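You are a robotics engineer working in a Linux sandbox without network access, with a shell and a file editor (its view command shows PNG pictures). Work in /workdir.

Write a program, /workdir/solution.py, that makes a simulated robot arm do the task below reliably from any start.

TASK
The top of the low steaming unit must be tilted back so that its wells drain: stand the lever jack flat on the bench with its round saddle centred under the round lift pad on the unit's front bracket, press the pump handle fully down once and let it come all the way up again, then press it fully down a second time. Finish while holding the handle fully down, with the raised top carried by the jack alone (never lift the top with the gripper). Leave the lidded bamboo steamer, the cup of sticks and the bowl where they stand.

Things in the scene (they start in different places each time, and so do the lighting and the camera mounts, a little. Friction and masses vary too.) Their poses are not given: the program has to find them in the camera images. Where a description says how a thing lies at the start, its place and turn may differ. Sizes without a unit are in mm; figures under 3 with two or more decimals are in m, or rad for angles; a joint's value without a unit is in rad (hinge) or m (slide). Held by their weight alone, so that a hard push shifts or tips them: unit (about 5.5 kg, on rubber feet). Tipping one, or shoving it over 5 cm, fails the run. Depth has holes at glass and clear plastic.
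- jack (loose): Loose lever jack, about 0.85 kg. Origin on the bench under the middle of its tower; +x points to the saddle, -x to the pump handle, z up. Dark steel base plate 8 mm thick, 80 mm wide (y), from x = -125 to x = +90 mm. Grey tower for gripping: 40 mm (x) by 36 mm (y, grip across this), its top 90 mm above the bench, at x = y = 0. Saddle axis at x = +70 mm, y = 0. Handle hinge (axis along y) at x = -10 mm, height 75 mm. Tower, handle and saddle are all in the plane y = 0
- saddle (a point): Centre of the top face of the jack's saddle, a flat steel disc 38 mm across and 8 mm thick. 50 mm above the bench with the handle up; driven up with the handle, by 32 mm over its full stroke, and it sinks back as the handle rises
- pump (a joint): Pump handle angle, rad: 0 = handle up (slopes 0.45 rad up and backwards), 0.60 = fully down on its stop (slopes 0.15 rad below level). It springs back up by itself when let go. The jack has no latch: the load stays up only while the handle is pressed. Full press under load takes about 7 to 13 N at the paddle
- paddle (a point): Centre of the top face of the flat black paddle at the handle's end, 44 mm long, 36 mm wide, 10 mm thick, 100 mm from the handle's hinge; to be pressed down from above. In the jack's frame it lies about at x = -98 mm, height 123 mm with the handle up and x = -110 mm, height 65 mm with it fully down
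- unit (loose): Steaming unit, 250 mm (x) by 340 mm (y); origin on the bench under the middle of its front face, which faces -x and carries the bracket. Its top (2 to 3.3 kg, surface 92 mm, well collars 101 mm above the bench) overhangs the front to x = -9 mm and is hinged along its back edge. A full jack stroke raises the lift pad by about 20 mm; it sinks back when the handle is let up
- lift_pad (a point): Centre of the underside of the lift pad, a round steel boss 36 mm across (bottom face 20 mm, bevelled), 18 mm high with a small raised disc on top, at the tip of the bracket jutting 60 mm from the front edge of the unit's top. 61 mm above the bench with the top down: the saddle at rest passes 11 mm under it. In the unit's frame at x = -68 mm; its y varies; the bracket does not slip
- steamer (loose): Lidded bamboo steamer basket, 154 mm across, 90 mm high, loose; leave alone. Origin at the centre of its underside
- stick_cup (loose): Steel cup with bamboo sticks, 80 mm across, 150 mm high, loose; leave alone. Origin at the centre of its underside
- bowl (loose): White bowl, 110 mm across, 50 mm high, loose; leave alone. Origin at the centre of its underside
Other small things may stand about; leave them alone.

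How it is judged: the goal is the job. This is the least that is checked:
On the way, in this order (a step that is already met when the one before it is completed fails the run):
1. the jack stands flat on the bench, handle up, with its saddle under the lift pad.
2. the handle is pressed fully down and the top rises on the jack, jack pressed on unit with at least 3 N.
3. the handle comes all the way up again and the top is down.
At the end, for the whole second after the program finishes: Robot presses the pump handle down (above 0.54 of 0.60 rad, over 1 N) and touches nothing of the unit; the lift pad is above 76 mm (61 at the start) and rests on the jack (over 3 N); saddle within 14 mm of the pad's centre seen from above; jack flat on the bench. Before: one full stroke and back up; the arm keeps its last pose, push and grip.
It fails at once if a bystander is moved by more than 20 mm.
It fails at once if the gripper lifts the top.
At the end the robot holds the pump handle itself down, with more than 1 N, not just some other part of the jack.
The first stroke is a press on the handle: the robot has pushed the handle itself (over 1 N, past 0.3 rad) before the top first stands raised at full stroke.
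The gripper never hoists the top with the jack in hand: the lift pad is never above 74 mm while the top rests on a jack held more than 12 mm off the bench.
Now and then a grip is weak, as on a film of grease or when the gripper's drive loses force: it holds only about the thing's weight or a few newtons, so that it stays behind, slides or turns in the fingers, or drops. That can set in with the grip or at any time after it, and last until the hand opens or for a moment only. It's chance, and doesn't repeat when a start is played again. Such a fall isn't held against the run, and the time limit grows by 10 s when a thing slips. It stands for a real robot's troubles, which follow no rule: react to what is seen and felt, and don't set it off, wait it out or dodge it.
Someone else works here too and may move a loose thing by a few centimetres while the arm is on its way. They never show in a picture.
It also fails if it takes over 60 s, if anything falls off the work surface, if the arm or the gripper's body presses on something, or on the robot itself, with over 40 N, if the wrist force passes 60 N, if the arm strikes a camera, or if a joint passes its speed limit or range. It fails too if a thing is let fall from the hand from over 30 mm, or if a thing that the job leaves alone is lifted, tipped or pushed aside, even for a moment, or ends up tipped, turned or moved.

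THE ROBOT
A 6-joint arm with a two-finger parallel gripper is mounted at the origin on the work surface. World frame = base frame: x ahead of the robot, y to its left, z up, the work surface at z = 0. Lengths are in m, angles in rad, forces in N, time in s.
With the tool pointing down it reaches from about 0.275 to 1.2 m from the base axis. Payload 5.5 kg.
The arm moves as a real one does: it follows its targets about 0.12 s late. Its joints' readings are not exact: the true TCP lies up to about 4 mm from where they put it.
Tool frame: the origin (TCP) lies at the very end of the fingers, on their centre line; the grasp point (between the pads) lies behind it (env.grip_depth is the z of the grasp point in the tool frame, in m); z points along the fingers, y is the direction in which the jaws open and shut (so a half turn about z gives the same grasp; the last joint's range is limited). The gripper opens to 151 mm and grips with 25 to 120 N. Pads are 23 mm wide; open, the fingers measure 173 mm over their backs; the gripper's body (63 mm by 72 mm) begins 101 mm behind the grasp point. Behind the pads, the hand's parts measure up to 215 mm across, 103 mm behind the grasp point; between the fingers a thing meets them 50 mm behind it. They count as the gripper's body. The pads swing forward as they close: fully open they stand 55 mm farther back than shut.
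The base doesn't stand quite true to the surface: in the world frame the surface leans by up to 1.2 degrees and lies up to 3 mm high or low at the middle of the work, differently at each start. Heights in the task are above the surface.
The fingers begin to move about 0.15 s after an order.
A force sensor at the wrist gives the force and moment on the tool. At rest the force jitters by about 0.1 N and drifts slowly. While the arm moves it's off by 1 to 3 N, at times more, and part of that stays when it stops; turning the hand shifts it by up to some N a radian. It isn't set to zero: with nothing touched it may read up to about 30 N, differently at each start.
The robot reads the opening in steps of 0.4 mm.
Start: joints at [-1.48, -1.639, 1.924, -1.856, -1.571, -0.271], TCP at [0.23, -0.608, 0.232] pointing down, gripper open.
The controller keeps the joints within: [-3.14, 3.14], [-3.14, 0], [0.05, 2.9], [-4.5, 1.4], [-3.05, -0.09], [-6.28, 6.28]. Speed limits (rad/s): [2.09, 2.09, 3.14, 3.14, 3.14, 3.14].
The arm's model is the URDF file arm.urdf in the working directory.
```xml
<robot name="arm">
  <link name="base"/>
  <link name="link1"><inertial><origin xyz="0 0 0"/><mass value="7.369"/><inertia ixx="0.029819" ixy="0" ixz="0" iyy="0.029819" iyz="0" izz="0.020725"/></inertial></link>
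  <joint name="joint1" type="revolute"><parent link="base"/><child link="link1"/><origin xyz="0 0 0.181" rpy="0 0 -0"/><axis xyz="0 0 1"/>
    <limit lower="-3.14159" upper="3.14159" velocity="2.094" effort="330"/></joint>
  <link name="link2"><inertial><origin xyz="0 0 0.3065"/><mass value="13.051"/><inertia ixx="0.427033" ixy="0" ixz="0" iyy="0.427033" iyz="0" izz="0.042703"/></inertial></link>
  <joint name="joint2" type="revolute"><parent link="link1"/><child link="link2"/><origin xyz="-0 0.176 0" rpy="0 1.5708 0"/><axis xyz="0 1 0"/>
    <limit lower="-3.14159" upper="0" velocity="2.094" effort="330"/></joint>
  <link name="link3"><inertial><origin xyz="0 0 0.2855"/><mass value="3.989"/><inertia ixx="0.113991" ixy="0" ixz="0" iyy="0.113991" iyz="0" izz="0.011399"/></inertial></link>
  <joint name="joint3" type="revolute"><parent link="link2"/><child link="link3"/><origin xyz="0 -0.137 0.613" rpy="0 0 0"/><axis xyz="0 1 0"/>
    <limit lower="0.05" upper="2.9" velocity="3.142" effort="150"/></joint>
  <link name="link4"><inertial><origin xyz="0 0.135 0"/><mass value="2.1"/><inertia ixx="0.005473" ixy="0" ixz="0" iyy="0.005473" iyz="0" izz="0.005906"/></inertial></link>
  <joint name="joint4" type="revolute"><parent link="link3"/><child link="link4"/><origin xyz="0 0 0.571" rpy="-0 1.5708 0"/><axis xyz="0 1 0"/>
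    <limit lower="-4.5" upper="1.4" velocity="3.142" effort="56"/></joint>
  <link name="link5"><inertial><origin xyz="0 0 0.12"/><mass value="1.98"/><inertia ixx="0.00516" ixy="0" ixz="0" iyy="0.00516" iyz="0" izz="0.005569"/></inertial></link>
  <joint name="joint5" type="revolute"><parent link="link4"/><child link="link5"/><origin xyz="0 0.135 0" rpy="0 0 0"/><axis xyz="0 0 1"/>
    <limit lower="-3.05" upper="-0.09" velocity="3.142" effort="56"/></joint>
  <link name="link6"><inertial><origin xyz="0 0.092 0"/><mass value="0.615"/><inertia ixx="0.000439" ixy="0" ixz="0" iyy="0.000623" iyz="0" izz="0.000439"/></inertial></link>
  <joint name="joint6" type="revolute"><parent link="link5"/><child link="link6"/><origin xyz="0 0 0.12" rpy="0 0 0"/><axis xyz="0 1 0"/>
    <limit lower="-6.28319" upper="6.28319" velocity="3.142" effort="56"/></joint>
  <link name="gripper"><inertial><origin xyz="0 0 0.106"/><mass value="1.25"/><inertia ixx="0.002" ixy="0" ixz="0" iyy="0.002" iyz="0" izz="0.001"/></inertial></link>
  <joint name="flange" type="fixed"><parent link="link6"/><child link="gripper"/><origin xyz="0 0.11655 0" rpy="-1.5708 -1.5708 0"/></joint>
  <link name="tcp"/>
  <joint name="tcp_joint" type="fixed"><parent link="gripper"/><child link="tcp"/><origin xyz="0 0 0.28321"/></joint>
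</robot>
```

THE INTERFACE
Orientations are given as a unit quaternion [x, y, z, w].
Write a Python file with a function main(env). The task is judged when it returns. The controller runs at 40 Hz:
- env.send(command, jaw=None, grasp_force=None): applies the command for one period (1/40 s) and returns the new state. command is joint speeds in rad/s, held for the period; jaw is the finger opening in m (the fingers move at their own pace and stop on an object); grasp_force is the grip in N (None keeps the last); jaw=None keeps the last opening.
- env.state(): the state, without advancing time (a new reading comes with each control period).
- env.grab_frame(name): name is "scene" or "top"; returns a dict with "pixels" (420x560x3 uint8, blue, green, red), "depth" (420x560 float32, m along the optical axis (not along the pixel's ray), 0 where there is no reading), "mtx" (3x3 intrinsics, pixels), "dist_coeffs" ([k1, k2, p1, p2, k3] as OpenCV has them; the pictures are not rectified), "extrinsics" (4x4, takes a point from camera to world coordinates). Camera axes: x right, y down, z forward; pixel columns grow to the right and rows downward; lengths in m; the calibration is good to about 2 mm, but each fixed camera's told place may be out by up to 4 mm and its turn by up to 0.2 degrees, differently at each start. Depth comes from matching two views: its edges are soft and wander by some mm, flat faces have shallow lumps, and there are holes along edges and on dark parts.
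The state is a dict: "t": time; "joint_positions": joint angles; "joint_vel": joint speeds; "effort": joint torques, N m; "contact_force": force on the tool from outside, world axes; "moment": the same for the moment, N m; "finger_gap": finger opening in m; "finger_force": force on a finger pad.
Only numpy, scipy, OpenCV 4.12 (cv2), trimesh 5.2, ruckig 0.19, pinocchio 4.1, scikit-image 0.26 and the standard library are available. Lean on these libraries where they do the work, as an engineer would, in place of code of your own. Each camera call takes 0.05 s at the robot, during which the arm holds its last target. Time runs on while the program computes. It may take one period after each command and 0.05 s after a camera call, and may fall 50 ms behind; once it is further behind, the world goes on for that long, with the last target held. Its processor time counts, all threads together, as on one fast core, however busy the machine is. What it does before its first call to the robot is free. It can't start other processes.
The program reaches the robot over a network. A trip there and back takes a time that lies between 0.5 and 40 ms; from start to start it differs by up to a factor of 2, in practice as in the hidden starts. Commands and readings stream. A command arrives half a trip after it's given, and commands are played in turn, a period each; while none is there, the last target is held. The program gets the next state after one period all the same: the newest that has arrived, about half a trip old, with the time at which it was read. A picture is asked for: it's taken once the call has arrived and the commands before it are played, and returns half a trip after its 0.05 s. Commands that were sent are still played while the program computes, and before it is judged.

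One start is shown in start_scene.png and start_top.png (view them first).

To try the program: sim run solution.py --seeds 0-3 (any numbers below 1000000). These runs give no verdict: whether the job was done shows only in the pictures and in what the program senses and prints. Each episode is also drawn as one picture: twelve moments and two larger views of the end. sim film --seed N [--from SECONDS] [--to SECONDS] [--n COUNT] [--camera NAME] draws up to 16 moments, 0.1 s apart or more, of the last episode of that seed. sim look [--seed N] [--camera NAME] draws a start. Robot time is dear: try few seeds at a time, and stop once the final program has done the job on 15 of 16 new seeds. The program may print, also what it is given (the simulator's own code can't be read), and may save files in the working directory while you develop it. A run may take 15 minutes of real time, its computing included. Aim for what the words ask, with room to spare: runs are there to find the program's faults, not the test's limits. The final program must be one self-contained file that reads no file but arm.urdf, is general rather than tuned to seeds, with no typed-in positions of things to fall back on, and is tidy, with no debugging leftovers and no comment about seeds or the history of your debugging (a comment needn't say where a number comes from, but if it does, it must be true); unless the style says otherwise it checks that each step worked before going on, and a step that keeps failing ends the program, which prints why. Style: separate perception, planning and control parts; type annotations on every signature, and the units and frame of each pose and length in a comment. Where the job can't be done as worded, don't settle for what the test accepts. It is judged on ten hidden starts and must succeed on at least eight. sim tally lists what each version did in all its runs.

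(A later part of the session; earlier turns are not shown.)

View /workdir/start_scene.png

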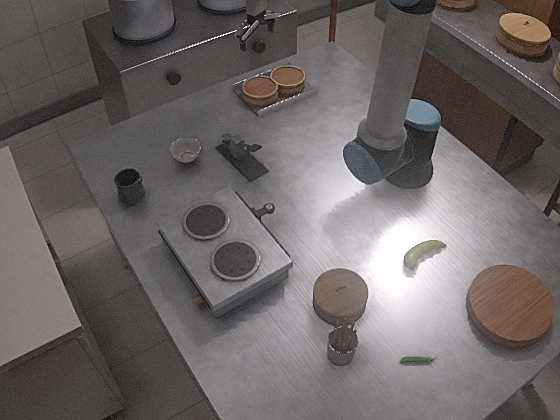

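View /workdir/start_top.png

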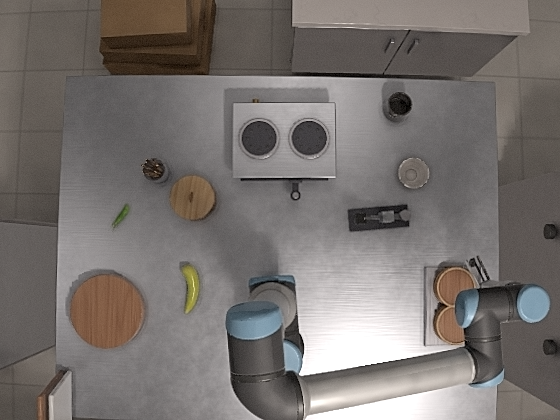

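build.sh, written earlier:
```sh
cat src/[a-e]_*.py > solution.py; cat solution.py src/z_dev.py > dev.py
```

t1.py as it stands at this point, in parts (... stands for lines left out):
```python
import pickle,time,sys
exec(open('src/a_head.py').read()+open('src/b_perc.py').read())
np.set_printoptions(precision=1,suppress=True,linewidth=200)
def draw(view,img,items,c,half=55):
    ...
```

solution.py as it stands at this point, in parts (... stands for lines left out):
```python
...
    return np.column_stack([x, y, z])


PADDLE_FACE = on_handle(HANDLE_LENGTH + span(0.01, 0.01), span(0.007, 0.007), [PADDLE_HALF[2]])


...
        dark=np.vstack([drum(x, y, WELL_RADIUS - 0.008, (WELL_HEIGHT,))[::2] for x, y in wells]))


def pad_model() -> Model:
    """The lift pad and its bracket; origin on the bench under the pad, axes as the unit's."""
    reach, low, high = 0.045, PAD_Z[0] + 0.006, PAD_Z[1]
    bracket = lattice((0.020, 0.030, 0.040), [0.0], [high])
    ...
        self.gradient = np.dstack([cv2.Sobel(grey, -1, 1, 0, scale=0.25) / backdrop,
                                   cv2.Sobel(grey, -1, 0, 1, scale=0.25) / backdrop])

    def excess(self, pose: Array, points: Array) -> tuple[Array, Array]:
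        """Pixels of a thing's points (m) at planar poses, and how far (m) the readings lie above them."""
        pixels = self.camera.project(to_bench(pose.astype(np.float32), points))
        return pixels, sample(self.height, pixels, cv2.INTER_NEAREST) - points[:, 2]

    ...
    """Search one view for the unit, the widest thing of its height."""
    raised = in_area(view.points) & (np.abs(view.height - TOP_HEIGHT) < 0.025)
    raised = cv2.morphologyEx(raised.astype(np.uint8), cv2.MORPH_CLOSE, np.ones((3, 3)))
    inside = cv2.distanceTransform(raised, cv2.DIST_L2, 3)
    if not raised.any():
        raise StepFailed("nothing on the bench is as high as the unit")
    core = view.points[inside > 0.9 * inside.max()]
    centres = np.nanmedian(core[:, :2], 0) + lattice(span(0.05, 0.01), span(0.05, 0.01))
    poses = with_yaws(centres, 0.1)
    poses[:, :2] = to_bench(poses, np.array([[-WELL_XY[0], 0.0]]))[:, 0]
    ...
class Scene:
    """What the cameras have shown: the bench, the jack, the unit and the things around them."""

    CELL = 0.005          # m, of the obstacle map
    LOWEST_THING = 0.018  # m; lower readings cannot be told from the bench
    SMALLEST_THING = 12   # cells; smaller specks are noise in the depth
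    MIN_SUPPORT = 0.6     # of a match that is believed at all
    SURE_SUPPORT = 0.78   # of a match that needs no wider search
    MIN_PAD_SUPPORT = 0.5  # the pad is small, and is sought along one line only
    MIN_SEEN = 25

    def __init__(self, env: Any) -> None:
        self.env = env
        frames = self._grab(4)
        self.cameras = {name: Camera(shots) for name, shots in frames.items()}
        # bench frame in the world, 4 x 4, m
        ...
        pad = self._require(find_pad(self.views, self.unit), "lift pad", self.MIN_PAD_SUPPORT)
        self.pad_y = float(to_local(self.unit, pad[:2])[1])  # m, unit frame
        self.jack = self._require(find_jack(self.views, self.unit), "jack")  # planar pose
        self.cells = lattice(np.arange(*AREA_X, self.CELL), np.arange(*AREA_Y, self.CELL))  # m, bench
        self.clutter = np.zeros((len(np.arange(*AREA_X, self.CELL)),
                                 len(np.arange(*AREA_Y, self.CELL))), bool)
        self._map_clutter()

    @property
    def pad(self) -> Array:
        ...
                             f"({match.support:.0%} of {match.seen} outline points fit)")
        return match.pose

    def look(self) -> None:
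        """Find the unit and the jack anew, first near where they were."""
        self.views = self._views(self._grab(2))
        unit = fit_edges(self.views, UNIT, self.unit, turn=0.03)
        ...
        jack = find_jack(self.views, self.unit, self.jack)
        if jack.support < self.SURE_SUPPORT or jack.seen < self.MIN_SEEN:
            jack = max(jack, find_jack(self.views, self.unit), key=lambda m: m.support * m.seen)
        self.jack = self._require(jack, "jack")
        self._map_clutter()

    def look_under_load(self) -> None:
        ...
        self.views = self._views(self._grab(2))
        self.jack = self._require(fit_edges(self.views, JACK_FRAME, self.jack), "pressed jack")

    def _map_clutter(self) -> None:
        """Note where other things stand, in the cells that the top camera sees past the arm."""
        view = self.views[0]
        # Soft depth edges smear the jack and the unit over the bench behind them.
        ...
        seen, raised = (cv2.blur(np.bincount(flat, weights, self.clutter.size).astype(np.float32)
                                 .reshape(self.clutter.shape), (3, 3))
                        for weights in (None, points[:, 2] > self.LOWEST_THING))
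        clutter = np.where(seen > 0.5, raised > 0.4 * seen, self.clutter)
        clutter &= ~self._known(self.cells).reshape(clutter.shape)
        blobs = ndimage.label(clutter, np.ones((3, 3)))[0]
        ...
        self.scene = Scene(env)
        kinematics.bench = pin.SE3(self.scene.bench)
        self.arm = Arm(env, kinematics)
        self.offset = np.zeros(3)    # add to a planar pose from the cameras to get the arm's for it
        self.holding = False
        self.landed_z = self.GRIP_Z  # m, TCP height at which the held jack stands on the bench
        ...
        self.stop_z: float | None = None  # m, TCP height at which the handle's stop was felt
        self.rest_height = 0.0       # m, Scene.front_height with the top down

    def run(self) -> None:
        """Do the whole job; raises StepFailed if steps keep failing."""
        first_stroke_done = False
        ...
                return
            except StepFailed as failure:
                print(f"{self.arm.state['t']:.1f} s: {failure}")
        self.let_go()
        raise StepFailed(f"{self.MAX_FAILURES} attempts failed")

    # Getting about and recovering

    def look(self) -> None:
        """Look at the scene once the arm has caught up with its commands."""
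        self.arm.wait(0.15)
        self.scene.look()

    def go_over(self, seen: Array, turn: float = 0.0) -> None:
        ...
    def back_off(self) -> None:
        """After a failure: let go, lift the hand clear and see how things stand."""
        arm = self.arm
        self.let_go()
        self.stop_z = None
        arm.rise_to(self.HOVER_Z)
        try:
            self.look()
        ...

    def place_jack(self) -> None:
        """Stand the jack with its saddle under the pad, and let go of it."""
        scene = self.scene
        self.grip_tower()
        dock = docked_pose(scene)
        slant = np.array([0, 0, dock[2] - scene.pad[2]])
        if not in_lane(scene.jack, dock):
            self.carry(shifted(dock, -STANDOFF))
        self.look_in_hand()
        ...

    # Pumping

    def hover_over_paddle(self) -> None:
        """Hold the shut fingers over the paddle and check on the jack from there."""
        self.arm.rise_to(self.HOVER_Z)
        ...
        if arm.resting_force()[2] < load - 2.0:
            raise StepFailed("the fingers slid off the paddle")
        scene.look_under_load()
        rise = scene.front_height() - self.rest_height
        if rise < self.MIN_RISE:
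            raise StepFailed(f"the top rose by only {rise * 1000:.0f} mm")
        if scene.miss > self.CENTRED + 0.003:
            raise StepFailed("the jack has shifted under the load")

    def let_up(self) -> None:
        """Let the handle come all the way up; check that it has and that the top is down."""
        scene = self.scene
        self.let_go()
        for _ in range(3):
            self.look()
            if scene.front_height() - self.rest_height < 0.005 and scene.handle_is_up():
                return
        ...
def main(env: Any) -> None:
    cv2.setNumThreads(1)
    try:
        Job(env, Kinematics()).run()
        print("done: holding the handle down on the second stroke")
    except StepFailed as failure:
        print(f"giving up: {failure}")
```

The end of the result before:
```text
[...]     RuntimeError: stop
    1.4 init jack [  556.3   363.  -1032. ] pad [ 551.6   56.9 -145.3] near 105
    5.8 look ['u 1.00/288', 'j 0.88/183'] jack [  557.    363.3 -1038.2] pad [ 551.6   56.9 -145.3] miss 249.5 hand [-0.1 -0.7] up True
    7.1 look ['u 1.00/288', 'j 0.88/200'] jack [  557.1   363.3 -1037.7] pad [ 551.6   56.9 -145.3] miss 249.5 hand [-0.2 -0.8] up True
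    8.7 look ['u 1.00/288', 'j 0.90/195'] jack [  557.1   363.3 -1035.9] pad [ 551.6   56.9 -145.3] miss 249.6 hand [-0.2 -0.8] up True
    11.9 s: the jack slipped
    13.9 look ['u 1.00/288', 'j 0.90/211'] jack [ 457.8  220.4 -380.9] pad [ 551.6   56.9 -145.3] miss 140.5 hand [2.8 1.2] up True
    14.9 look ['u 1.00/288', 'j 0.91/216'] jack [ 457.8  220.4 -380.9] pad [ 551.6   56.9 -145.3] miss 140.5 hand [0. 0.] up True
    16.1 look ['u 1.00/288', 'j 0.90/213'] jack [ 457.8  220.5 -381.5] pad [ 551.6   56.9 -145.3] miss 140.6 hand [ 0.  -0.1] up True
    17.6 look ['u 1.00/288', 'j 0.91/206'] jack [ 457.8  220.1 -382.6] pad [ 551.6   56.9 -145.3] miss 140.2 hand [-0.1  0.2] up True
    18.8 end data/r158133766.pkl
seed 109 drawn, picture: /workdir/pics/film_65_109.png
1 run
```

```bash
cd /workdir; cat > t9.py <<'E'
import pickle,sys
from solution import *
class Env:
    def __init__(s,fr):s.fr=fr;s.k=0
    def grab_frame(s,n):
        m,t,f=s.fr[s.k];assert m==n;s.k+=1;return f
D=pickle.load(open(sys.argv[1],'rb'));env=Env(D['frames']);sc=Scene(env);ims=[]
for k,j,u,c in D['ev'][1:]:
    sc.jack,sc.unit,sc.clutter=j,u,c
    fs=FreeSpace(sc,True);im=cv2.resize(np.dstack([(fs.distance>0).astype(np.uint8)*255]*3),None,fx=2,fy=2,interpolation=0)
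    r=to_bench(sc.jack,np.array([[-.125,-.04],[.09,-.04],[.11,0],[.09,.04],[-.125,.04]]))
    cv2.polylines(im,[((r-sc.cells[0])/.005*2)[:,::-1].astype(np.int32)],True,(0,0,255));ims.append(im[::-1,::-1])
    try: plan_carry(sc,shifted(docked_pose(sc),-STANDOFF));print('ok')
    except StepFailed as e:print(e)
v=View(sc.cameras['top'],[f for n,t,f in D['frames'][-4:-2]])
h=cv2.applyColorMap(np.clip((np.nan_to_num(v.height,nan=-1)+.02)/.2*255,0,255).astype(np.uint8),cv2.COLORMAP_TURBO);h[v.arm>0]//=2
low=np.hstack([cv2.resize(a[120:300,120:380],(780,540),interpolation=0) for a in(D['frames'][-3][2]['pixels'],h)])
cv2.imwrite('pics/z.png',np.vstack([np.hstack(ims[:3]),np.hstack(ims[3:6]),low]))
E
python3 t9.py data/r158133766.pkl
```

View /workdir/pics/z.png

```text
ok
ok
ok
ok
no clear way for the jack to the lift pad
ok
```

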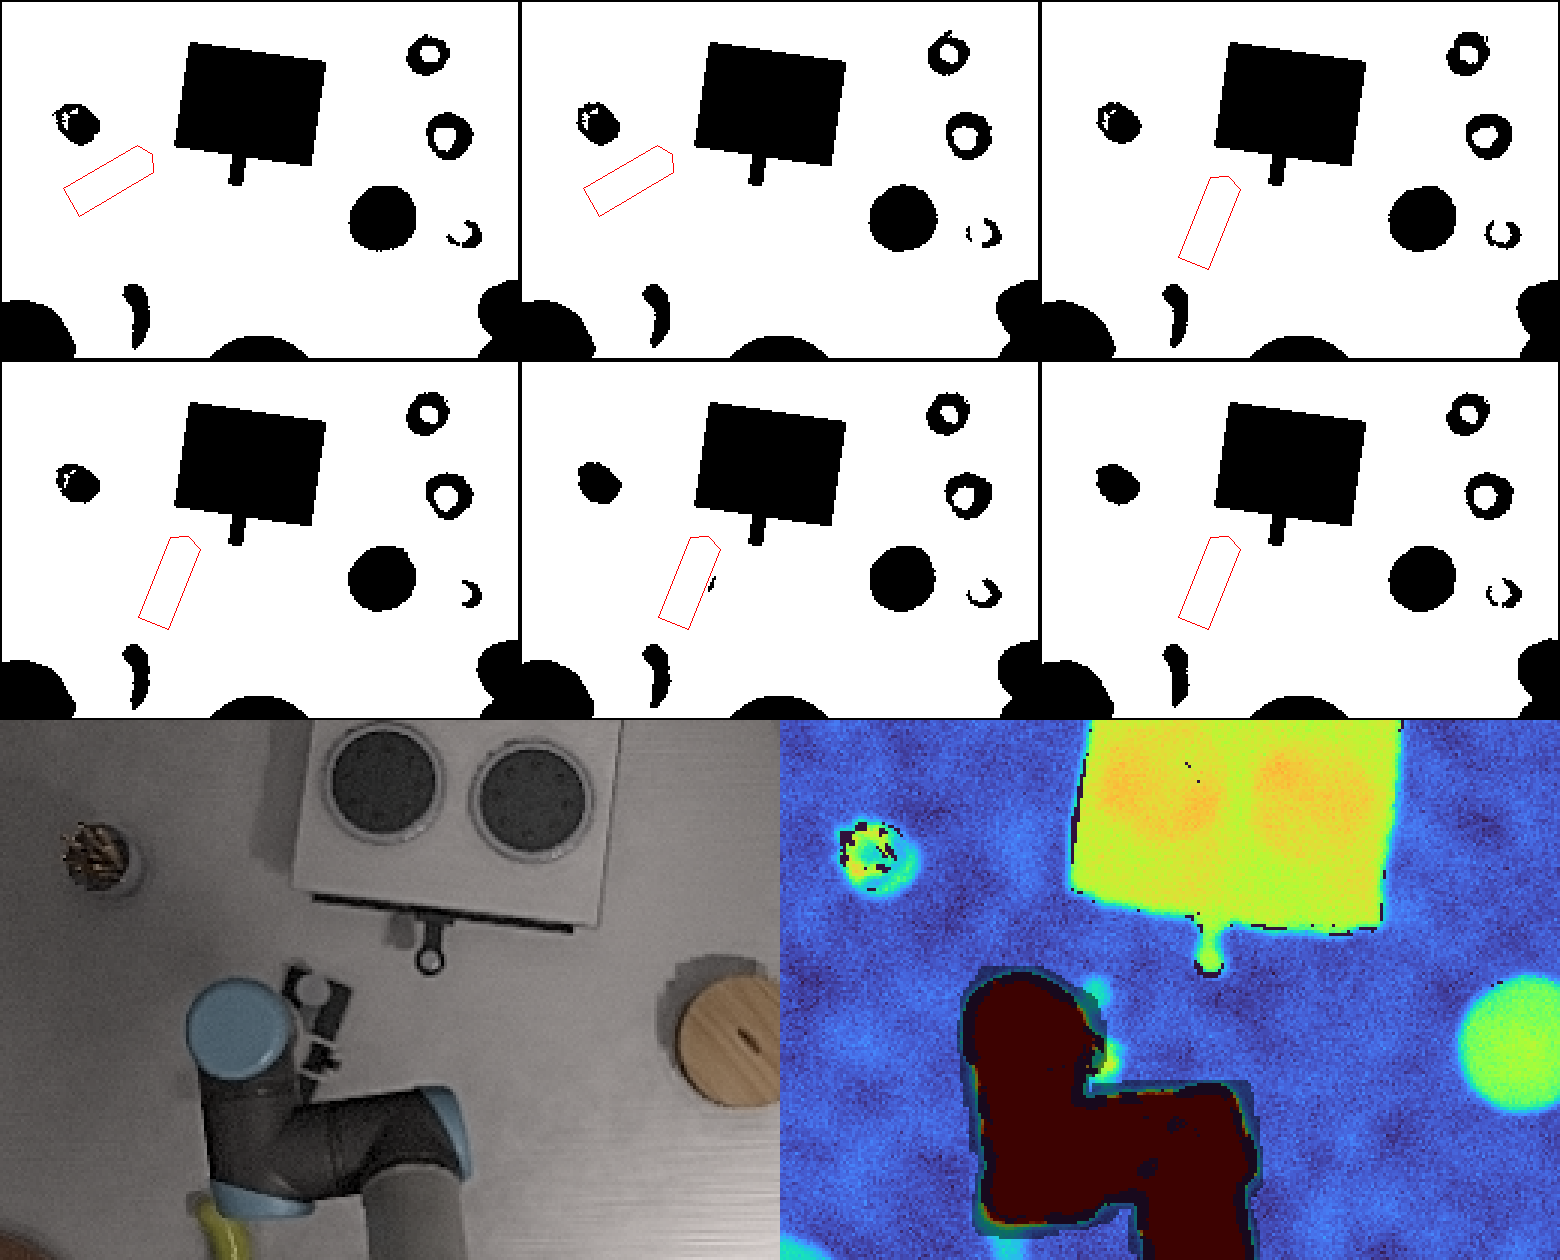

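```bash
cd /workdir; python3 - <<'E'
p='src/b_perc.py';s=open(p).read()
a=s.index("    CELL = 0.005");b=s.index("    def __init__(self, env: Any) -> None:\n        self.env = env\n        frames")
s=s[:a]+'''    CELL = 0.005           # m, of the obstacle map
    LOWEST_THING = 0.018   # m; lower readings cannot be told from the bench
    SMALLEST_THING = 12    # cells; smaller specks are noise in the depth
    HAND_RADIUS = 0.11     # m; readings this near the hand's axis may be its own fingers
    MIN_SEEN = 25          # outline points of a match that is believed
    MIN_SUPPORT = 0.6      # of a match that is believed
    MIN_PAD_SUPPORT = 0.5  # the pad is small, and is sought along one line only
    SURE_SUPPORT = 0.78    # of a match that needs no wider search

'''+s[b:]
s=s.replace('''        self.cells = lattice(np.arange(*AREA_X, self.CELL), np.arange(*AREA_Y, self.CELL))  # m, bench
        self.clutter = np.zeros((len(np.arange(*AREA_X, self.CELL)),
                                 len(np.arange(*AREA_Y, self.CELL))), bool)
        self._map_clutter()
''','''        xs, ys = np.arange(*AREA_X, self.CELL), np.arange(*AREA_Y, self.CELL)
        self.cells = lattice(xs, ys)                        # m, bench frame
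        self.clutter = np.zeros((len(xs), len(ys)), bool)  # cells taken by the other things
        self._map_clutter(np.ones(len(self.cells), bool))
''')
s=s.replace('''    def look(self) -> None:
        """Find the unit and the jack anew, first near where they were."""''','''    def look(self, hand: Array) -> None:
        """Find the things anew, first near where they were, with the hand at the given hand pose."""''')
s=s.replace('''        self.jack = self._require(jack, "jack")
        self._map_clutter()''','''        self.jack = self._require(jack, "jack")
        self._map_clutter(np.linalg.norm(self.cells - hand[:2], axis=1) > self.HAND_RADIUS)''')
s=s.replace('''    def _map_clutter(self) -> None:
        """Note where other things stand, in the cells that the top camera sees past the arm."""''','''    def _map_clutter(self, chosen: Array) -> None:
        """Note where other things stand, in those of the chosen cells that the top camera sees."""''')
s=s.replace("np.where(seen > 0.5, raised","np.where((seen > 0.5) & chosen.reshape(seen.shape), raised")
s=s.replace('''    inside = cv2.distanceTransform(raised, cv2.DIST_L2, 3)
    if not raised.any():
        raise StepFailed("nothing on the bench is as high as the unit")
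''','''    if not raised.any():
        raise StepFailed("nothing on the bench is as high as the unit")
    inside = cv2.distanceTransform(raised, cv2.DIST_L2, 3)
''')
s=s.replace('''    def excess(self, pose: Array, points: Array)''','''    def excess(self, poses: Array, points: Array)''').replace("to_bench(pose.astype(np.float32), points))","to_bench(poses.astype(np.float32), points))")
s=s.replace('''def pad_model() -> Model:
    """The lift pad and its bracket;''','''def pad_model() -> Model:
    """The lift pad and the outer part of its bracket;''').replace("origin on the bench under the pad, axes as the unit's.","origin under the pad, axes as the unit's.")
s=s.replace("PADDLE_FACE = on_handle(","# Points on the raised paddle's top face, m, jack frame.\nPADDLE_FACE = on_handle(")
open(p,'w').write(s)
p='src/e_task.py';s=open(p).read()
s=s.replace("self.scene.look()","self.scene.look(self.arm.hand)")
s=s.replace('''        Job(env, Kinematics()).run()
        print("done: holding the handle down on the second stroke")''','''        job = Job(env, Kinematics())
        job.run()
        print(f"done: holding the second stroke with {-job.weight(job.arm.force(4)):.0f} N, "
              f"front of the top {job.rise * 1000:.0f} mm up, "
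              f"saddle {job.scene.miss * 1000:.1f} mm from the middle of the pad")''')
s=s.replace('''        rise = scene.front_height() - self.rest_height
        if rise < self.MIN_RISE:
            raise StepFailed(f"the top rose by only {rise * 1000:.0f} mm")''','''        if self.rise < self.MIN_RISE:
            raise StepFailed(f"the top rose by only {self.rise * 1000:.0f} mm")''')
s=s.replace('''    def hover_over_paddle''','''    @property
    def rise(self) -> float:
        """How far (m) the front of the top stands above its rest, in the latest pictures."""
        return self.scene.front_height() - self.rest_height

    def hover_over_paddle''')
s=s.replace('''        scene = self.scene
        self.let_go()
        for _ in range(3):
            self.look()
            if scene.front_height() - self.rest_height < 0.005 and scene.handle_is_up():''','''        self.let_go()
        for _ in range(3):
            self.look()
            if self.rise < self.MIN_RISE / 2 and self.scene.handle_is_up():''')
a=s.index("        self.offset = np.zeros(3)");b=s.index("    def run(self)")
s=s[:a]+'''        self.offset = np.zeros(3)         # turns a planar pose from the cameras into the arm's, added
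        self.holding = False              # whether the fingers have closed on the tower
        self.landed_z = self.GRIP_Z       # m, TCP height at which the held jack stands on the bench
        self.empty_force = 0.0            # N, upward wrist reading with nothing in or under the hand
        self.stroke: Array | None = None  # hand poses of the press, while the handle may be down
        self.stop_z: float | None = None  # m, TCP height at which the handle's stop was felt
        self.rest_height = 0.0            # m, Scene.front_height with the top down

'''+s[b:]
open(p,'w').write(s)
E
sh build.sh; sed -n '/^# Planning/,$p' solution.py | head -420; awk 'length>105' solution.py
```

```bash
cd /workdir; sed -n '/    def lost_tower/,$p' solution.py; rm -f data/r*.pkl; sim run solution.py --seeds 2000-2007
```

```text
# Planning
# ---------------------------------------------------------------------------------------------

STANDOFF = 0.075      # m, saddle to pad where the jack waits before it slides in
MIN_REACH = 0.33      # m, of the TCP from the base axis
BASE_KEEP_OUT = 0.16  # m, round the robot's base axis
JACK_SWING = 0.13     # m that the jack's far corner moves for each rad of yaw
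FINGERTIP_HALF = 0.0115  # m, along the tool's x


def same_place(a: Array, b: Array) -> bool:
    """Whether a grip aimed at one planar pose of the jack also suits the other."""
    return np.linalg.norm(a[:2] - b[:2]) < 0.006 and abs(wrap(a[2] - b[2])) < 0.1


class FreeSpace:
    """How far the jack, moved just above the bench, stays from everything else."""

    COMFORT = 0.06  # m; more clearance than this is not worth a detour
    RIM = np.vstack([lattice(np.linspace(*BASE_X, 10), (-BASE_HALF_WIDTH, BASE_HALF_WIDTH)),
                     lattice(BASE_X, (-0.014, 0.014))])  # m, jack frame

    def __init__(self, scene: Scene, with_bracket: bool) -> None:
        cells = scene.cells
        blocked = over_unit(scene.unit, cells, 0.003) | (np.hypot(*cells.T) < BASE_KEEP_OUT)
        if with_bracket:
            blocked |= over_bracket(scene.pad, cells, 0.0)
        blocked = blocked.reshape(scene.clutter.shape) | scene.clutter
        blocked[[0, -1]] = blocked[:, [0, -1]] = True
        depth = ndimage.distance_transform_edt(~blocked) - ndimage.distance_transform_edt(blocked)
        self.distance = (depth * scene.CELL).astype(np.float32)  # m, negative inside things
        self.origin, self.cell = cells[0].astype(np.float32), scene.CELL

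    def clearance(self, poses: Array) -> Array:
        """Clearance (m) of the jack at each planar pose (N x 3)."""
        index = (to_bench(poses.astype(np.float32), self.RIM) - self.origin) / self.cell
        return sample(self.distance, np.ascontiguousarray(index[..., ::-1])).min(1)


def docked_pose(scene: Scene) -> Array:
    """The jack's planar pose under the pad: square to the unit, unless a slant leaves more room."""
    space = FreeSpace(scene, with_bracket=False)

    def merit(pose: Array) -> float:
        lane = np.array([shifted(pose, -back) for back in np.linspace(0, STANDOFF, 4)])
        return min(space.clearance(lane).min(), 0.04) - 0.02 * abs(pose[2] - scene.pad[2])

    return max((shifted(scene.pad + [0, 0, slant], -SADDLE_X) for slant in span(0.5, 0.1)), key=merit)


def in_lane(jack: Array, dock: Array) -> bool:
    """Whether the jack can slide straight from its planar pose to the docked one."""
    x, y = to_local(dock, jack[:2])
    return -STANDOFF - 0.05 < x < 0.05 and abs(y) < 0.06 and abs(wrap(jack[2] - dock[2])) < 0.6


def plan_carry(scene: Scene, goal: Array) -> Array:
    """Planar poses (N x 3) that take the jack to a planar pose round everything on the bench."""
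    space, start = FreeSpace(scene, with_bracket=True), scene.jack
    goal = np.append(goal[:2], start[2] + wrap(goal[2] - start[2]))
    step = np.array([1, 1, 1 / JACK_SWING]) * 0.0125
    margin = np.array([0.15, 0.12, 0.5])
    first = np.floor((np.minimum(goal - start, 0) - margin) / step)
    last = np.ceil((np.maximum(goal - start, 0) + margin) / step)
    poses = start + lattice(*(np.arange(a, b + 1) for a, b in zip(first, last))) * step
    clearance = space.clearance(poses)
    cost = 1 + 12 * (np.maximum(space.COMFORT - clearance, 0) / space.COMFORT) ** 2
    cost += 200 * ((clearance < 0.005) | (np.hypot(*poses[:, :2].T) < MIN_REACH))
    search = MCP_Geometric(cost.reshape((last - first + 1).astype(int)))
    end = tuple(np.round((goal - start) / step - first).astype(int))
    search.find_costs([tuple(-first.astype(int))], [end])
    corners = start + (np.array(search.traceback(end)) + first) * step
    corners[-1] = goal
    dense = np.repeat(np.vstack([[start] * 5, corners, [goal] * 5]), 4, 0)
    path = ndimage.gaussian_filter1d(dense, 6, axis=0, mode="nearest", truncate=3)
    clearance = space.clearance(path)
    if clearance.min() < min(clearance[0], 0.008) - 0.004:
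        raise StepFailed("no clear way for the jack to the lift pad")
    return path


def transit_path(start: Array, goal: Array) -> Array:
    """Hand poses (N x 4) on an arc round the robot's base from one hand pose to another."""
    ends = [[np.hypot(*pose[:2]), np.arctan2(pose[1], pose[0]), *pose[2:]] for pose in (start, goal)]
    radius, bearing, z, yaw = np.linspace(*ends, 200).T
    return np.column_stack([radius * np.cos(bearing), radius * np.sin(bearing), z, yaw])


def press_path(jack: Array, hand_yaw: float) -> Array:
    """Hand poses (N x 4) that keep the shut fingertips on the paddle from handle up to fully down."""
    pump = np.linspace(0, PUMP_STROKE, 60)
    x, z = handle_point(pump, HANDLE_LENGTH, PADDLE_HALF[2]).T
    # The flat tips meet the sloping paddle with one edge.
    z = z + FINGERTIP_HALF * np.abs(np.tan(HANDLE_SLOPE - pump))
    points = to_bench(jack, np.column_stack([x, np.zeros_like(x), z]))
    return np.column_stack([points, np.full(len(points), hand_yaw)])


# ---------------------------------------------------------------------------------------------
# Control
# ---------------------------------------------------------------------------------------------

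PERIOD = 1 / 40  # s


class Kinematics:
    """Conversions between joint angles (rad) and hand poses in the bench frame."""

    def __init__(self) -> None:
        self.model = pin.buildModelFromUrdf("arm.urdf")
        self.data = self.model.createData()
        self.tcp = self.model.getFrameId("tcp")
        self.bench = pin.SE3.Identity()  # the bench frame in the world, m

    def forward(self, joints: Array) -> Array:
        """The hand pose for joint angles (rad)."""
        pin.framesForwardKinematics(self.model, self.data, joints)
        tool = self.bench.actInv(self.data.oMf[self.tcp])
        return np.append(tool.translation, np.arctan2(tool.rotation[1, 0], tool.rotation[0, 0]))

    def inverse(self, hand: Array, joints: Array) -> Array:
        """The joint angles (rad) for a hand pose, starting from nearby ones."""
        cos, sin = np.cos(hand[3]), np.sin(hand[3])
        goal = self.bench * pin.SE3(np.array([[cos, sin, 0], [sin, -cos, 0], [0, 0, -1.0]]), hand[:3])
        for _ in range(20):
            pin.framesForwardKinematics(self.model, self.data, joints)
            error = pin.log6(self.data.oMf[self.tcp].actInv(goal)).vector
            if np.abs(error).max() < 1e-6:
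                if np.any((joints < self.model.lowerPositionLimit + 0.05)
                          | (joints > self.model.upperPositionLimit - 0.05)):
                    break
                return joints
            jacobian = pin.computeFrameJacobian(self.model, self.data, joints, self.tcp)
            joints = joints + np.linalg.solve(jacobian, error)
        raise StepFailed(f"the hand pose {np.round(hand, 3)} is out of reach")


class Arm:
    """Moves the hand along paths in the bench frame and feels what it meets."""

    YAW_LENGTH = 0.2  # m of path that one rad of yaw counts for
    UNWIND = 0.09     # s of sinking taken back after a touch, as the arm lags behind its commands

    def __init__(self, env: Any, kinematics: Kinematics) -> None:
        self.env, self.kinematics = env, kinematics
        self.state = env.state()
        self.joints = np.array(self.state["joint_positions"], float)  # commanded, rad
        self.hand = kinematics.forward(self.joints)                   # commanded hand pose
        self.forces = deque([np.array(self.state["contact_force"])], maxlen=20)  # N, world axes
        self.jaw: float | None = None
        self.grip_force: float | None = None
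        # Stand the hand square to the bench.
        for joints in np.linspace(self.joints, kinematics.inverse(self.hand, self.joints), 8):
            self._send(joints)

    def _send(self, joints: Array) -> None:
        """Command one period of motion towards the joint angles (rad)."""
        speeds = (joints - self.joints) / PERIOD
        speeds /= max(1.0, np.abs(speeds / (0.85 * self.kinematics.model.velocityLimit)).max())
        self.state = self.env.send(speeds, jaw=self.jaw, grasp_force=self.grip_force)
        self.joints = self.joints + speeds * PERIOD
        self.forces.append(np.array(self.state["contact_force"]))

    def step(self, hand: Array) -> None:
        """Command one period of motion to a nearby hand pose."""
        self.hand = hand
        self._send(self.kinematics.inverse(hand, self.joints))

    def wait(self, seconds: float) -> None:
        for _ in range(round(seconds / PERIOD)):
            self.step(self.hand)

    @property
    def gap(self) -> float:
        """Opening of the fingers, m."""
        return float(self.state["finger_gap"])

    @property
    def height(self) -> float:
        """Height (m) of the TCP over the bench, from the joints' readings."""
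        return float(self.kinematics.forward(np.array(self.state["joint_positions"]))[2])

    def force(self, count: int = 2) -> Array:
        """Mean of the latest wrist force readings, N, world axes, with the sensor's offset in it."""
        return np.mean(list(self.forces)[-count:], 0)

    def resting_force(self) -> Array:
        """The wrist force (N, world axes) once the arm has come to rest."""
        self.wait(0.3)
        return self.force(4)

    def bump_guard(self, limit: float) -> Callable[[], bool]:
        """A test for the wrist force having changed by `limit` (N), faster than the sensor drifts."""
        level = self.force(4)

        def bumped() -> bool:
            change = self.force() - level
            level[:] += 0.02 * change
            return bool(np.linalg.norm(change) > limit)

        return bumped

    def follow(self, path: Array, speed: float, stop: Callable[[], bool], accel: float = 1.0) -> bool:
        """Go through hand poses (N x 4) at up to `speed` (m/s) and `accel` (m/s^2).

        Brakes and returns False as soon as `stop` says so.
        """
        path = np.vstack([self.hand, path])
        lengths = np.linalg.norm(np.diff(path, axis=0) * [1, 1, 1, self.YAW_LENGTH], axis=1)
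        along = np.append(0, np.cumsum(lengths))
        generator, order, out = ruckig.Ruckig(1, PERIOD), ruckig.InputParameter(1), ruckig.OutputParameter(1)
        order.current_position, order.target_position = [0.0], [along[-1]]
        order.max_velocity, order.max_acceleration, order.max_jerk = [speed], [accel], [10 * accel]
        result, stopped = ruckig.Result.Working, False
        while result == ruckig.Result.Working:
            result = generator.update(order, out)
            out.pass_to_input(order)
            self.step(np.array([np.interp(out.new_position[0], along, column) for column in path.T]))
            if not stopped and stop():
                stopped = True
                order.control_interface = ruckig.ControlInterface.Velocity
                order.max_acceleration, order.max_jerk = [3.0], [100.0]
        return not stopped

    def move(self, path: Array, speed: float, limit: float = 15.0) -> None:
        """Go through hand poses at up to `speed` (m/s); a bump over `limit` (N) is a failure."""
        if not self.follow(path, speed, self.bump_guard(limit)):
            raise StepFailed("the hand met something on its way")

    def at_height(self, z: float) -> Array:
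        """The present hand pose at another height (m)."""
        return np.array([*self.hand[:2], z, self.hand[3]])

    def rise_to(self, z: float) -> None:
        """Go straight up to a height (m), unless already there."""
        if z > self.hand[2]:
            self.move(self.at_height(z), 0.25, 25.0)

    def feel_down(self, lowest: float, level: float, speed: float) -> float | None:
        """Sink until the upward wrist force passes `level` (N); the height (m) at which it did.

        Returns None if it has not at the height `lowest` (m).
        """
        late = 0
        while late < 8:
            if self.force()[2] > level:
                touch = self.height
                if not late:
                    self.step(self.at_height(self.hand[2] + speed * self.UNWIND))
                return touch
            late += self.hand[2] <= lowest
            self.step(self.at_height(max(self.hand[2] - speed * PERIOD, lowest)))
        return None

    def set_jaw(self, opening: float, force: float | None = None) -> None:
        """Start the fingers towards an opening (m) with a grip force (N)."""
        self.jaw, self.grip_force = opening, force

    def await_jaw(self) -> None:
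        """Wait until the fingers have arrived or stopped on something."""
        gaps = deque(maxlen=5)
        for tick in range(round(3.0 / PERIOD)):
            if abs(self.gap - self.jaw) < 0.002 or (tick > 12 and np.ptp(gaps) < 0.0005):
                return
            self.wait(PERIOD)
            gaps.append(self.gap)

    def close_on(self, width: float, force: float) -> None:
        """Close the fingers gently on a thing `width` (m) wide, then grip it with `force` (N)."""
        for opening in np.arange(width + 0.020, width - 0.006, -0.045 * PERIOD):
            self.set_jaw(opening, force)
            self.wait(PERIOD)
        self.set_jaw(0.0, force)
        self.await_jaw()

    def nearest_yaw(self, pose: Array, turn: float = 0.0) -> float:
        """The hand yaw (rad) along a planar pose that is quickest to take and leaves the last joint
        room for a further turn (rad)."""
        swing = np.arctan2(pose[1], pose[0]) - np.arctan2(self.hand[1], self.hand[0])
        neutral = self.hand[3] + swing  # the yaw there if the last joint stays as it is
        yaws = neutral + wrap(2 * (pose[2] - neutral)) / 2 + np.pi * np.array([0, -1, 1])
        last = self.joints[5] - (yaws - neutral)
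        return float(yaws[np.argmax((np.abs(last) < 5.0) & (np.abs(last - turn) < 5.0))])


# ---------------------------------------------------------------------------------------------
# The job
# ---------------------------------------------------------------------------------------------

class Job:
    """Places the jack and pumps it, checking each step and trying again when one fails."""

    # Heights of the TCP over the bench, m.
    TRAVEL_Z = 0.22
    HOVER_Z = 0.17
    GRIP_Z = 0.045
    # On the way down to the tower: heights (m) at which to look again, and speeds (m/s) to them.
    APPROACH = ((HOVER_Z, 0.15), (TOWER_TOP + 0.015, 0.15), (GRIP_Z, 0.08))
    # Heights of the jack over the bench, m.
    CARRY_LIFT = 0.020  # low, so that the jack lands on its plate if it slips
    SKIM_LIFT = 0.004   # the saddle passes under the pad

    OPENING = 0.072    # m
    GRIP_FORCE = 90.0  # N
    MIN_WEIGHT = 4.0   # N on the wrist with the jack hanging from it
    TOUCH = 6.0        # N of extra upward force: the jack has landed, or the handle is on its stop
    AIM = 0.0025       # m, saddle to pad before the jack is let go
    CENTRED = 0.006    # m, saddle to pad before a stroke
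    MIN_RISE = 0.010   # m at the front of the top; a full stroke gives about 14 mm
    MAX_FAILURES = 6

    def __init__(self, env: Any, kinematics: Kinematics) -> None:
        self.scene = Scene(env)
        kinematics.bench = pin.SE3(self.scene.bench)
        self.arm = Arm(env, kinematics)
        self.offset = np.zeros(3)         # turns a planar pose from the cameras into the arm's, added
        self.holding = False              # whether the fingers have closed on the tower
        self.landed_z = self.GRIP_Z       # m, TCP height at which the held jack stands on the bench
        self.empty_force = 0.0            # N, upward wrist reading with nothing in or under the hand
        self.stroke: Array | None = None  # hand poses of the press, while the handle may be down
        self.stop_z: float | None = None  # m, TCP height at which the handle's stop was felt
        self.rest_height = 0.0            # m, Scene.front_height with the top down

    def run(self) -> None:
        """Do the whole job; raises StepFailed if steps keep failing."""
        first_stroke_done = False
        for failures in range(self.MAX_FAILURES):
            try:
                if failures:
                    self.back_off()
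                if self.scene.miss > self.CENTRED:
                    first_stroke_done = False
                    self.place_jack()
                self.hover_over_paddle()
                if not first_stroke_done:
                    self.press()
                    self.let_up()
                    first_stroke_done = True
                self.press()
                return
            except StepFailed as failure:
                print(f"{self.arm.state['t']:.1f} s: {failure}")
        self.let_go()
        raise StepFailed(f"{self.MAX_FAILURES} attempts failed")

    # Getting about and recovering

    def look(self) -> None:
        """Look at the scene once the arm has caught up with its commands."""
        self.arm.wait(0.15)
        self.scene.look(self.arm.hand)

    def go_over(self, seen: Array, turn: float = 0.0) -> None:
        """Bring the hand to hover height over a planar pose, ready for a further turn (rad)."""
        arm, pose = self.arm, seen + self.offset
        goal = np.array([*pose[:2], self.HOVER_Z, arm.nearest_yaw(pose, turn)])
        if np.linalg.norm(goal[:2] - arm.hand[:2]) > 0.15 or abs(goal[3] - arm.hand[3]) > 0.7:
            arm.rise_to(self.TRAVEL_Z)
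            arm.move(transit_path(arm.hand, np.array([*goal[:2], self.TRAVEL_Z, goal[3]])), 0.5, 25.0)
        else:
            arm.rise_to(self.HOVER_Z)
        arm.move(goal, 0.25)

    def let_go(self) -> None:
        """Ease off the handle, or lower whatever is in the hand onto the bench and open the fingers."""
        arm = self.arm
        if self.stroke is not None:
            back = self.stroke[self.stroke[:, 2] > arm.hand[2] + 0.005][::-1]
            above = np.array([*self.stroke[0, :2], self.HOVER_Z, self.stroke[0, 3]])
            arm.follow(np.vstack([back, above]), 0.08, lambda: False, accel=0.3)
            self.stroke = None
        if self.holding:
            if arm.hand[2] > self.landed_z + 0.001 and self.weight(arm.resting_force()) > self.MIN_WEIGHT:
                arm.feel_down(self.landed_z, self.empty_force - 1.5, 0.012)
            arm.set_jaw(self.OPENING)
            arm.await_jaw()
            self.holding = False

    def back_off(self) -> None:
        """After a failure: let go, lift the hand clear and see how things stand."""
        arm = self.arm
        self.let_go()
        self.stop_z = None
        arm.rise_to(self.HOVER_Z)
        try:
            self.look()
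        except StepFailed:
            # Swing round the base, towards and past the middle, to clear the cameras' view.
            arm.rise_to(self.TRAVEL_Z)
            swing = -np.copysign(0.6, arm.hand[1])
            aside = to_bench(np.array([0, 0, swing]), arm.hand[None, :3])[0]
            arm.move(transit_path(arm.hand, np.append(aside, arm.hand[3] + swing)), 0.5, 25.0)
            self.look()

    # Placing the jack

    def place_jack(self) -> None:
        """Stand the jack with its saddle under the pad, and let go of it."""
        scene = self.scene
        self.grip_tower()
        dock = docked_pose(scene)
        slant = np.array([0, 0, dock[2] - scene.pad[2]])
        if not in_lane(scene.jack, dock):
            self.carry(shifted(dock, -STANDOFF))
        self.look_in_hand()
        for _ in range(3):
            self.skim(shifted(scene.pad + slant, -SADDLE_X))
            self.look_in_hand()
            if scene.miss < self.AIM:
                break
        self.let_go()

    def grip_tower(self) -> None:
        """Close the fingers on the jack's tower, following the jack if it has been moved."""
        arm, scene = self.arm, self.scene
        arm.set_jaw(self.OPENING, self.GRIP_FORCE)
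        for _ in range(4):
            aimed = scene.jack
            self.go_over(aimed, wrap(scene.pad[2] - aimed[2]))
            if all(self.descend_to(z, speed, aimed) for z, speed in self.APPROACH):
        """Pixels of a thing's points (m) at planar poses, and how far (m) the readings lie above them."""
    pose = fit_edges([view], UNIT, best_by_area([view], UNIT, around(pose, 0.015, 0.005, 0.1, 0.025))).pose
    """Which bench points (N x 2, m) lie within margin (m) of the bracket, given the pad's planar pose."""
        from_side = self._require(fit_edges([side], UNIT, fit_edges([side], UNIT, from_top).pose), "unit")
        generator, order, out = ruckig.Ruckig(1, PERIOD), ruckig.InputParameter(1), ruckig.OutputParameter(1)
            if arm.hand[2] > self.landed_z + 0.001 and self.weight(arm.resting_force()) > self.MIN_WEIGHT:
        """Sink to a height (m) at `speed` (m/s); whether the jack is still at the planar pose aimed at."""
        """See where the held jack is. The fingers centre it sideways, which shows the cameras' offset."""
        hands = np.column_stack([to_bench(path + self.offset, grip)[:, 0], np.full(len(path), arm.hand[2]),
```

```text
    def lost_tower(self) -> bool:
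        """Whether the fingers' opening is other than the tower's width."""
        return abs(self.arm.gap - 2 * TOWER_HALF[1]) > 0.006

    def weight(self, force: Array) -> float:
        """The load (N) hanging from the hand for a wrist reading (N, world axes)."""
        return float(self.empty_force - force[2])

    def look_in_hand(self) -> None:
        """See where the held jack is. The fingers centre it sideways, which shows the cameras' offset."""
        self.look()
        along, across = to_local(self.scene.jack, self.arm.hand[:2])
        if abs(along) > 0.018 or abs(across) > 0.018:
            raise StepFailed("the jack has slid in the fingers")
        side = shifted(self.scene.jack * [0, 0, 1], 0.0, 1.0)[:2]
        self.offset[:2] += (across - self.offset[:2] @ side) * side

    def carry(self, goal: Array) -> None:
        """Take the jack round the other things to a planar pose."""
        self.move_jack(plan_carry(self.scene, goal), self.CARRY_LIFT, 0.25)

    def skim(self, goal: Array) -> None:
        """Take the jack straight to a planar pose, low enough for the saddle to pass under the pad."""
        start = self.scene.jack
        if not in_lane(start, goal):
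            raise StepFailed("the jack is not lined up with the lift pad")
        end = np.append(goal[:2], start[2] + wrap(goal[2] - start[2]))
        self.move_jack(np.linspace(start, end, 40), self.SKIM_LIFT, 0.08)

    def move_jack(self, path: Array, lift: float, speed: float) -> None:
        """Lift the jack by `lift` (m), take it along planar poses at `speed` (m/s) and set it down."""
        arm = self.arm
        arm.move(arm.at_height(self.landed_z + lift), 0.08, 45.0)
        if self.weight(arm.resting_force()) < self.MIN_WEIGHT:
            raise StepFailed("the jack did not come up with the hand")
        grip = to_local(path[0] + self.offset, arm.hand[None, :2])
        hands = np.column_stack([to_bench(path + self.offset, grip)[:, 0], np.full(len(path), arm.hand[2]),
                                 arm.hand[3] + path[:, 2] - path[0, 2]])
        bumped = arm.bump_guard(12.0)

        def slipped() -> bool:
            return self.lost_tower() or self.weight(arm.force(6)) < self.MIN_WEIGHT

        arrived = arm.follow(hands, speed, lambda: slipped() or bumped(), accel=0.5)
        self.scene.jack = path[np.abs(hands - arm.hand).sum(1).argmin()]  # where to look for it
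        if not arrived:
            raise StepFailed("the jack slipped" if slipped() else "the jack met something on its way")
        self.set_down()

    def set_down(self) -> None:
        """Lower the jack until the bench carries it; it must land at about the height it left from."""
        arm = self.arm
        hanging = arm.resting_force()
        if self.weight(hanging) < self.MIN_WEIGHT:
            raise StepFailed("the jack slipped")
        level = hanging[2] + self.TOUCH
        arm.follow(arm.at_height(min(arm.hand[2], self.landed_z + 0.005)), 0.02,
                   lambda: arm.force()[2] > level, accel=0.3)
        touch = arm.feel_down(self.landed_z - 0.006, level, 0.008)
        if touch is None:
            raise StepFailed("the bench was not felt under the jack")
        early, self.landed_z = touch - self.landed_z, touch
        if early > 0.0035:
            raise StepFailed("the jack has slid down or turned in the fingers")

    # Pumping

    @property
    def rise(self) -> float:
        """How far (m) the front of the top stands above its rest, in the latest pictures."""
        return self.scene.front_height() - self.rest_height

    def hover_over_paddle(self) -> None:
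        """Hold the shut fingers over the paddle and check on the jack from there."""
        self.arm.rise_to(self.HOVER_Z)
        self.arm.set_jaw(0.0, 40.0)
        self.go_over(shifted(self.scene.jack, handle_point(0.0, HANDLE_LENGTH, PADDLE_HALF[2])[0]))
        self.arm.await_jaw()
        self.look()

    def press(self) -> None:
        """Press the handle onto its stop and keep it there; check that the jack has raised the top."""
        arm, scene = self.arm, self.scene
        if scene.miss > self.CENTRED:
            raise StepFailed(f"the saddle is {scene.miss * 1000:.0f} mm from the middle of the pad")
        self.rest_height = scene.front_height()
        self.empty_force = arm.force(4)[2]
        self.stroke = press_path(scene.jack + self.offset, arm.nearest_yaw(scene.jack))
        # Creep for the last stretch: a long one until the stop's height has been felt.
        stop_z, creep = (self.stroke[-1, 2], 0.016) if self.stop_z is None else (self.stop_z, 0.006)
        arm.move(self.stroke[0] + [0, 0, 0.014, 0], 0.1)
        if not arm.follow(self.stroke[self.stroke[:, 2] > stop_z + creep], 0.05,
                          lambda: arm.force()[2] > self.empty_force + 22.0, accel=0.3):
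            raise StepFailed("the handle is blocked")
        load = arm.resting_force()[2]
        if load - self.empty_force < 4.0:
            raise StepFailed("the handle carries no load")
        self.stop_z = arm.feel_down(stop_z - 0.012, load + self.TOUCH + 2.0, 0.009)
        if self.stop_z is None:
            raise StepFailed("the handle's stop was not felt")
        if arm.resting_force()[2] < load - 2.0:
            raise StepFailed("the fingers slid off the paddle")
        scene.look_under_load()
        if self.rise < self.MIN_RISE:
            raise StepFailed(f"the top rose by only {self.rise * 1000:.0f} mm")
        if scene.miss > self.CENTRED + 0.003:
            raise StepFailed("the jack has shifted under the load")

    def let_up(self) -> None:
        """Let the handle come all the way up; check that it has and that the top is down."""
        self.let_go()
        for _ in range(3):
            self.look()
            if self.rise < self.MIN_RISE / 2 and self.scene.handle_is_up():
                return
        raise StepFailed("the handle or the top has not come back")


def main(env: Any) -> None:
    cv2.setNumThreads(1)
    try:
        job = Job(env, Kinematics())
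        job.run()
        print(f"done: holding the second stroke with {-job.weight(job.arm.force(4)):.0f} N, "
              f"front of the top {job.rise * 1000:.0f} mm up, "
              f"saddle {job.scene.miss * 1000:.1f} mm from the middle of the pad")
    except StepFailed as failure:
        print(f"giving up: {failure}")
seed 2000: ran (32.55 s, 1.52 s of it while the program computed)
  peaks (forces smoothed over 0.04 s; joint_speed as a share of its limit): {'wrist_N': 26.44, 'joint_speed': 0.32}; upsets: ['jack was moved 18 mm at 2.3 s']
  printed:
    done: holding the second stroke with 23 N, front of the top 15 mm up, saddle 0.8 mm from the middle of the pad
seed 2001: ran (30.58 s, 0.49 s of it while the program computed)
  peaks (forces smoothed over 0.04 s; joint_speed as a share of its limit): {'wrist_N': 26.53, 'joint_speed': 0.47}
  printed:
    done: holding the second stroke with 23 N, front of the top 16 mm up, saddle 0.5 mm from the middle of the pad
seed 2002: ran (33.33 s, 1.52 s of it while the program computed)
  peaks (forces smoothed over 0.04 s; joint_speed as a share of its limit): {'wrist_N': 25.98, 'joint_speed': 0.35}
  printed:
    done: holding the second stroke with 22 N, front of the top 14 mm up, saddle 1.4 mm from the middle of the pad
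seed 2003: ran (32.35 s, 1.21 s of it while the program computed)
  peaks (forces smoothed over 0.04 s; joint_speed as a share of its limit): {'wrist_N': 24.38, 'joint_speed': 0.43}
  printed:
    done: holding the second stroke with 21 N, front of the top 14 mm up, saddle 1.6 mm from the middle of the pad
seed 2004: ran (34.28 s, 1.74 s of it while the program computed)
  peaks (forces smoothed over 0.04 s; joint_speed as a share of its limit): {'wrist_N': 21.51, 'joint_speed': 0.36}; upsets: ['jack was moved 35 mm at 4.1 s']
  printed:
    done: holding the second stroke with 19 N, front of the top 15 mm up, saddle 1.4 mm from the middle of the pad
seed 2005: ran (34.07 s, 1.18 s of it while the program computed)
  peaks (forces smoothed over 0.04 s; joint_speed as a share of its limit): {'wrist_N': 22.71, 'joint_speed': 0.36}; upsets: ['jack was moved 27 mm at 4.6 s']
  printed:
    done: holding the second stroke with 20 N, front of the top 14 mm up, saddle 1.0 mm from the middle of the pad
seed 2006: ran (27.22 s, 2.38 s of it while the program computed)
  peaks (forces smoothed over 0.04 s; joint_speed as a share of its limit): {'wrist_N': 14.83, 'joint_speed': 0.33}; upsets: ['jack was moved 24 mm at 4.0 s']
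  printed:
    8.2 s: the hand met something on its way
    11.6 s: the hand met something on its way
    15.2 s: the hand met something on its way
    18.8 s: the hand met something on its way
    22.4 s: the hand met something on its way
    25.9 s: the hand met something on its way
    giving up: 6 attempts failed
seed 2007: ran (32.53 s, 1.02 s of it while the program computed)
  peaks (forces smoothed over 0.04 s; joint_speed as a share of its limit): {'wrist_N': 24.31, 'joint_speed': 0.39}; upsets: ['jack was moved 34 mm at 3.6 s']
  printed:
    done: holding the second stroke with 22 N, front of the top 15 mm up, saddle 0.4 mm from the middle of the pad
seed 2000 drawn, picture: /workdir/pics/film_73_2000.png
seed 2001 drawn, picture: /workdir/pics/film_73_2001.png
seed 2002 drawn, picture: /workdir/pics/film_73_2002.png
seed 2003 drawn, picture: /workdir/pics/film_73_2003.png
seed 2004 drawn, picture: /workdir/pics/film_73_2004.png
seed 2005 drawn, picture: /workdir/pics/film_73_2005.png
seed 2006 drawn, picture: /workdir/pics/film_73_2006.png
seed 2007 drawn, picture: /workdir/pics/film_73_2007.png
8 run
```

View /workdir/pics/film_73_2006.png

```bash
cd /workdir; sed 's/MAX_FAILURES = 6/MAX_FAILURES = 1/' dev.py > d1.py; sim run d1.py --seeds 2006 | cut -c1-200
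```

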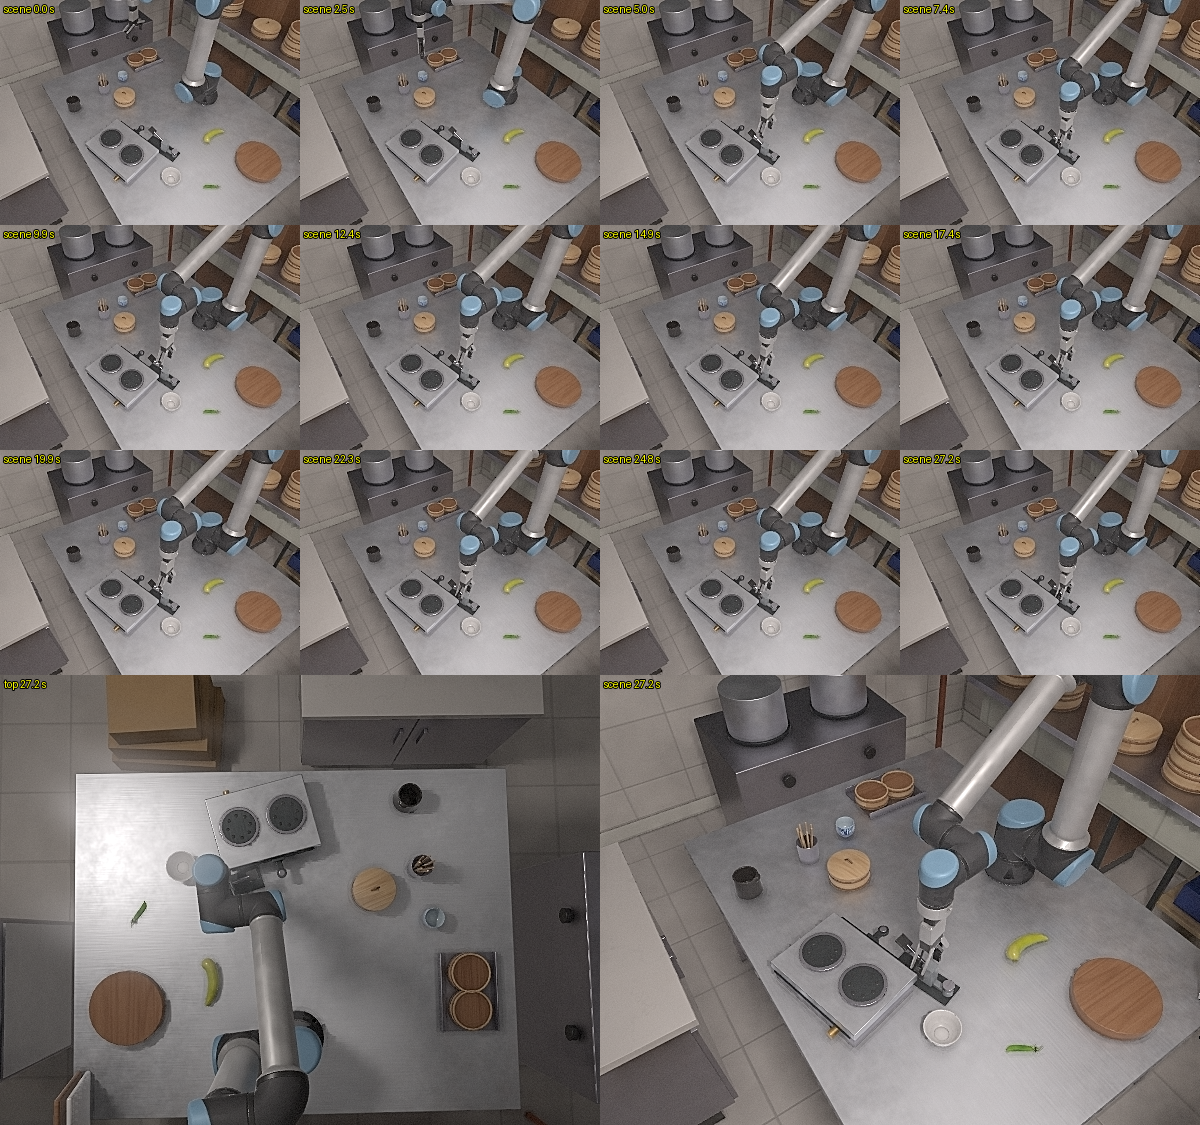

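```text
seed 2006: ran (9.2 s, 0.9 s of it while the program computed)
  peaks (forces smoothed over 0.04 s; joint_speed as a share of its limit): {'wrist_N': 14.84, 'joint_speed': 0.33}; upsets: ['jack was moved 24 mm at 3.5 s']
  printed:
    1.1 init jack [ 534.   218.7 1886.6] pad [591.9  41.7 253. ] near 154
    5.2 look ['u 1.00/290', 'j 0.86/190'] jack [ 549.7  236.7 1887.3] pad [591.9  41.7 253. ] miss 269.2 hand [-12.2  20.5] up True
    6.1 look ['u 1.00/290', 'j 0.86/169'] jack [ 549.7  236.7 1888. ] pad [592.   41.3 254.8] miss 269.6 hand [0. 0.] up True
    7.4 look ['u 1.00/290', 'j 0.87/170'] jack [ 549.7  236.3 1892.3] pad [591.9  41.7 253. ] miss 268.8 hand [ 0.3 -0.1] up True
    7.9 s: the hand met something on its way
    giving up: 1 attempts failed
    7.9 end data/r588619750.pkl
seed 2006 drawn, picture: /workdir/pics/film_74_2006.png
1 run
```

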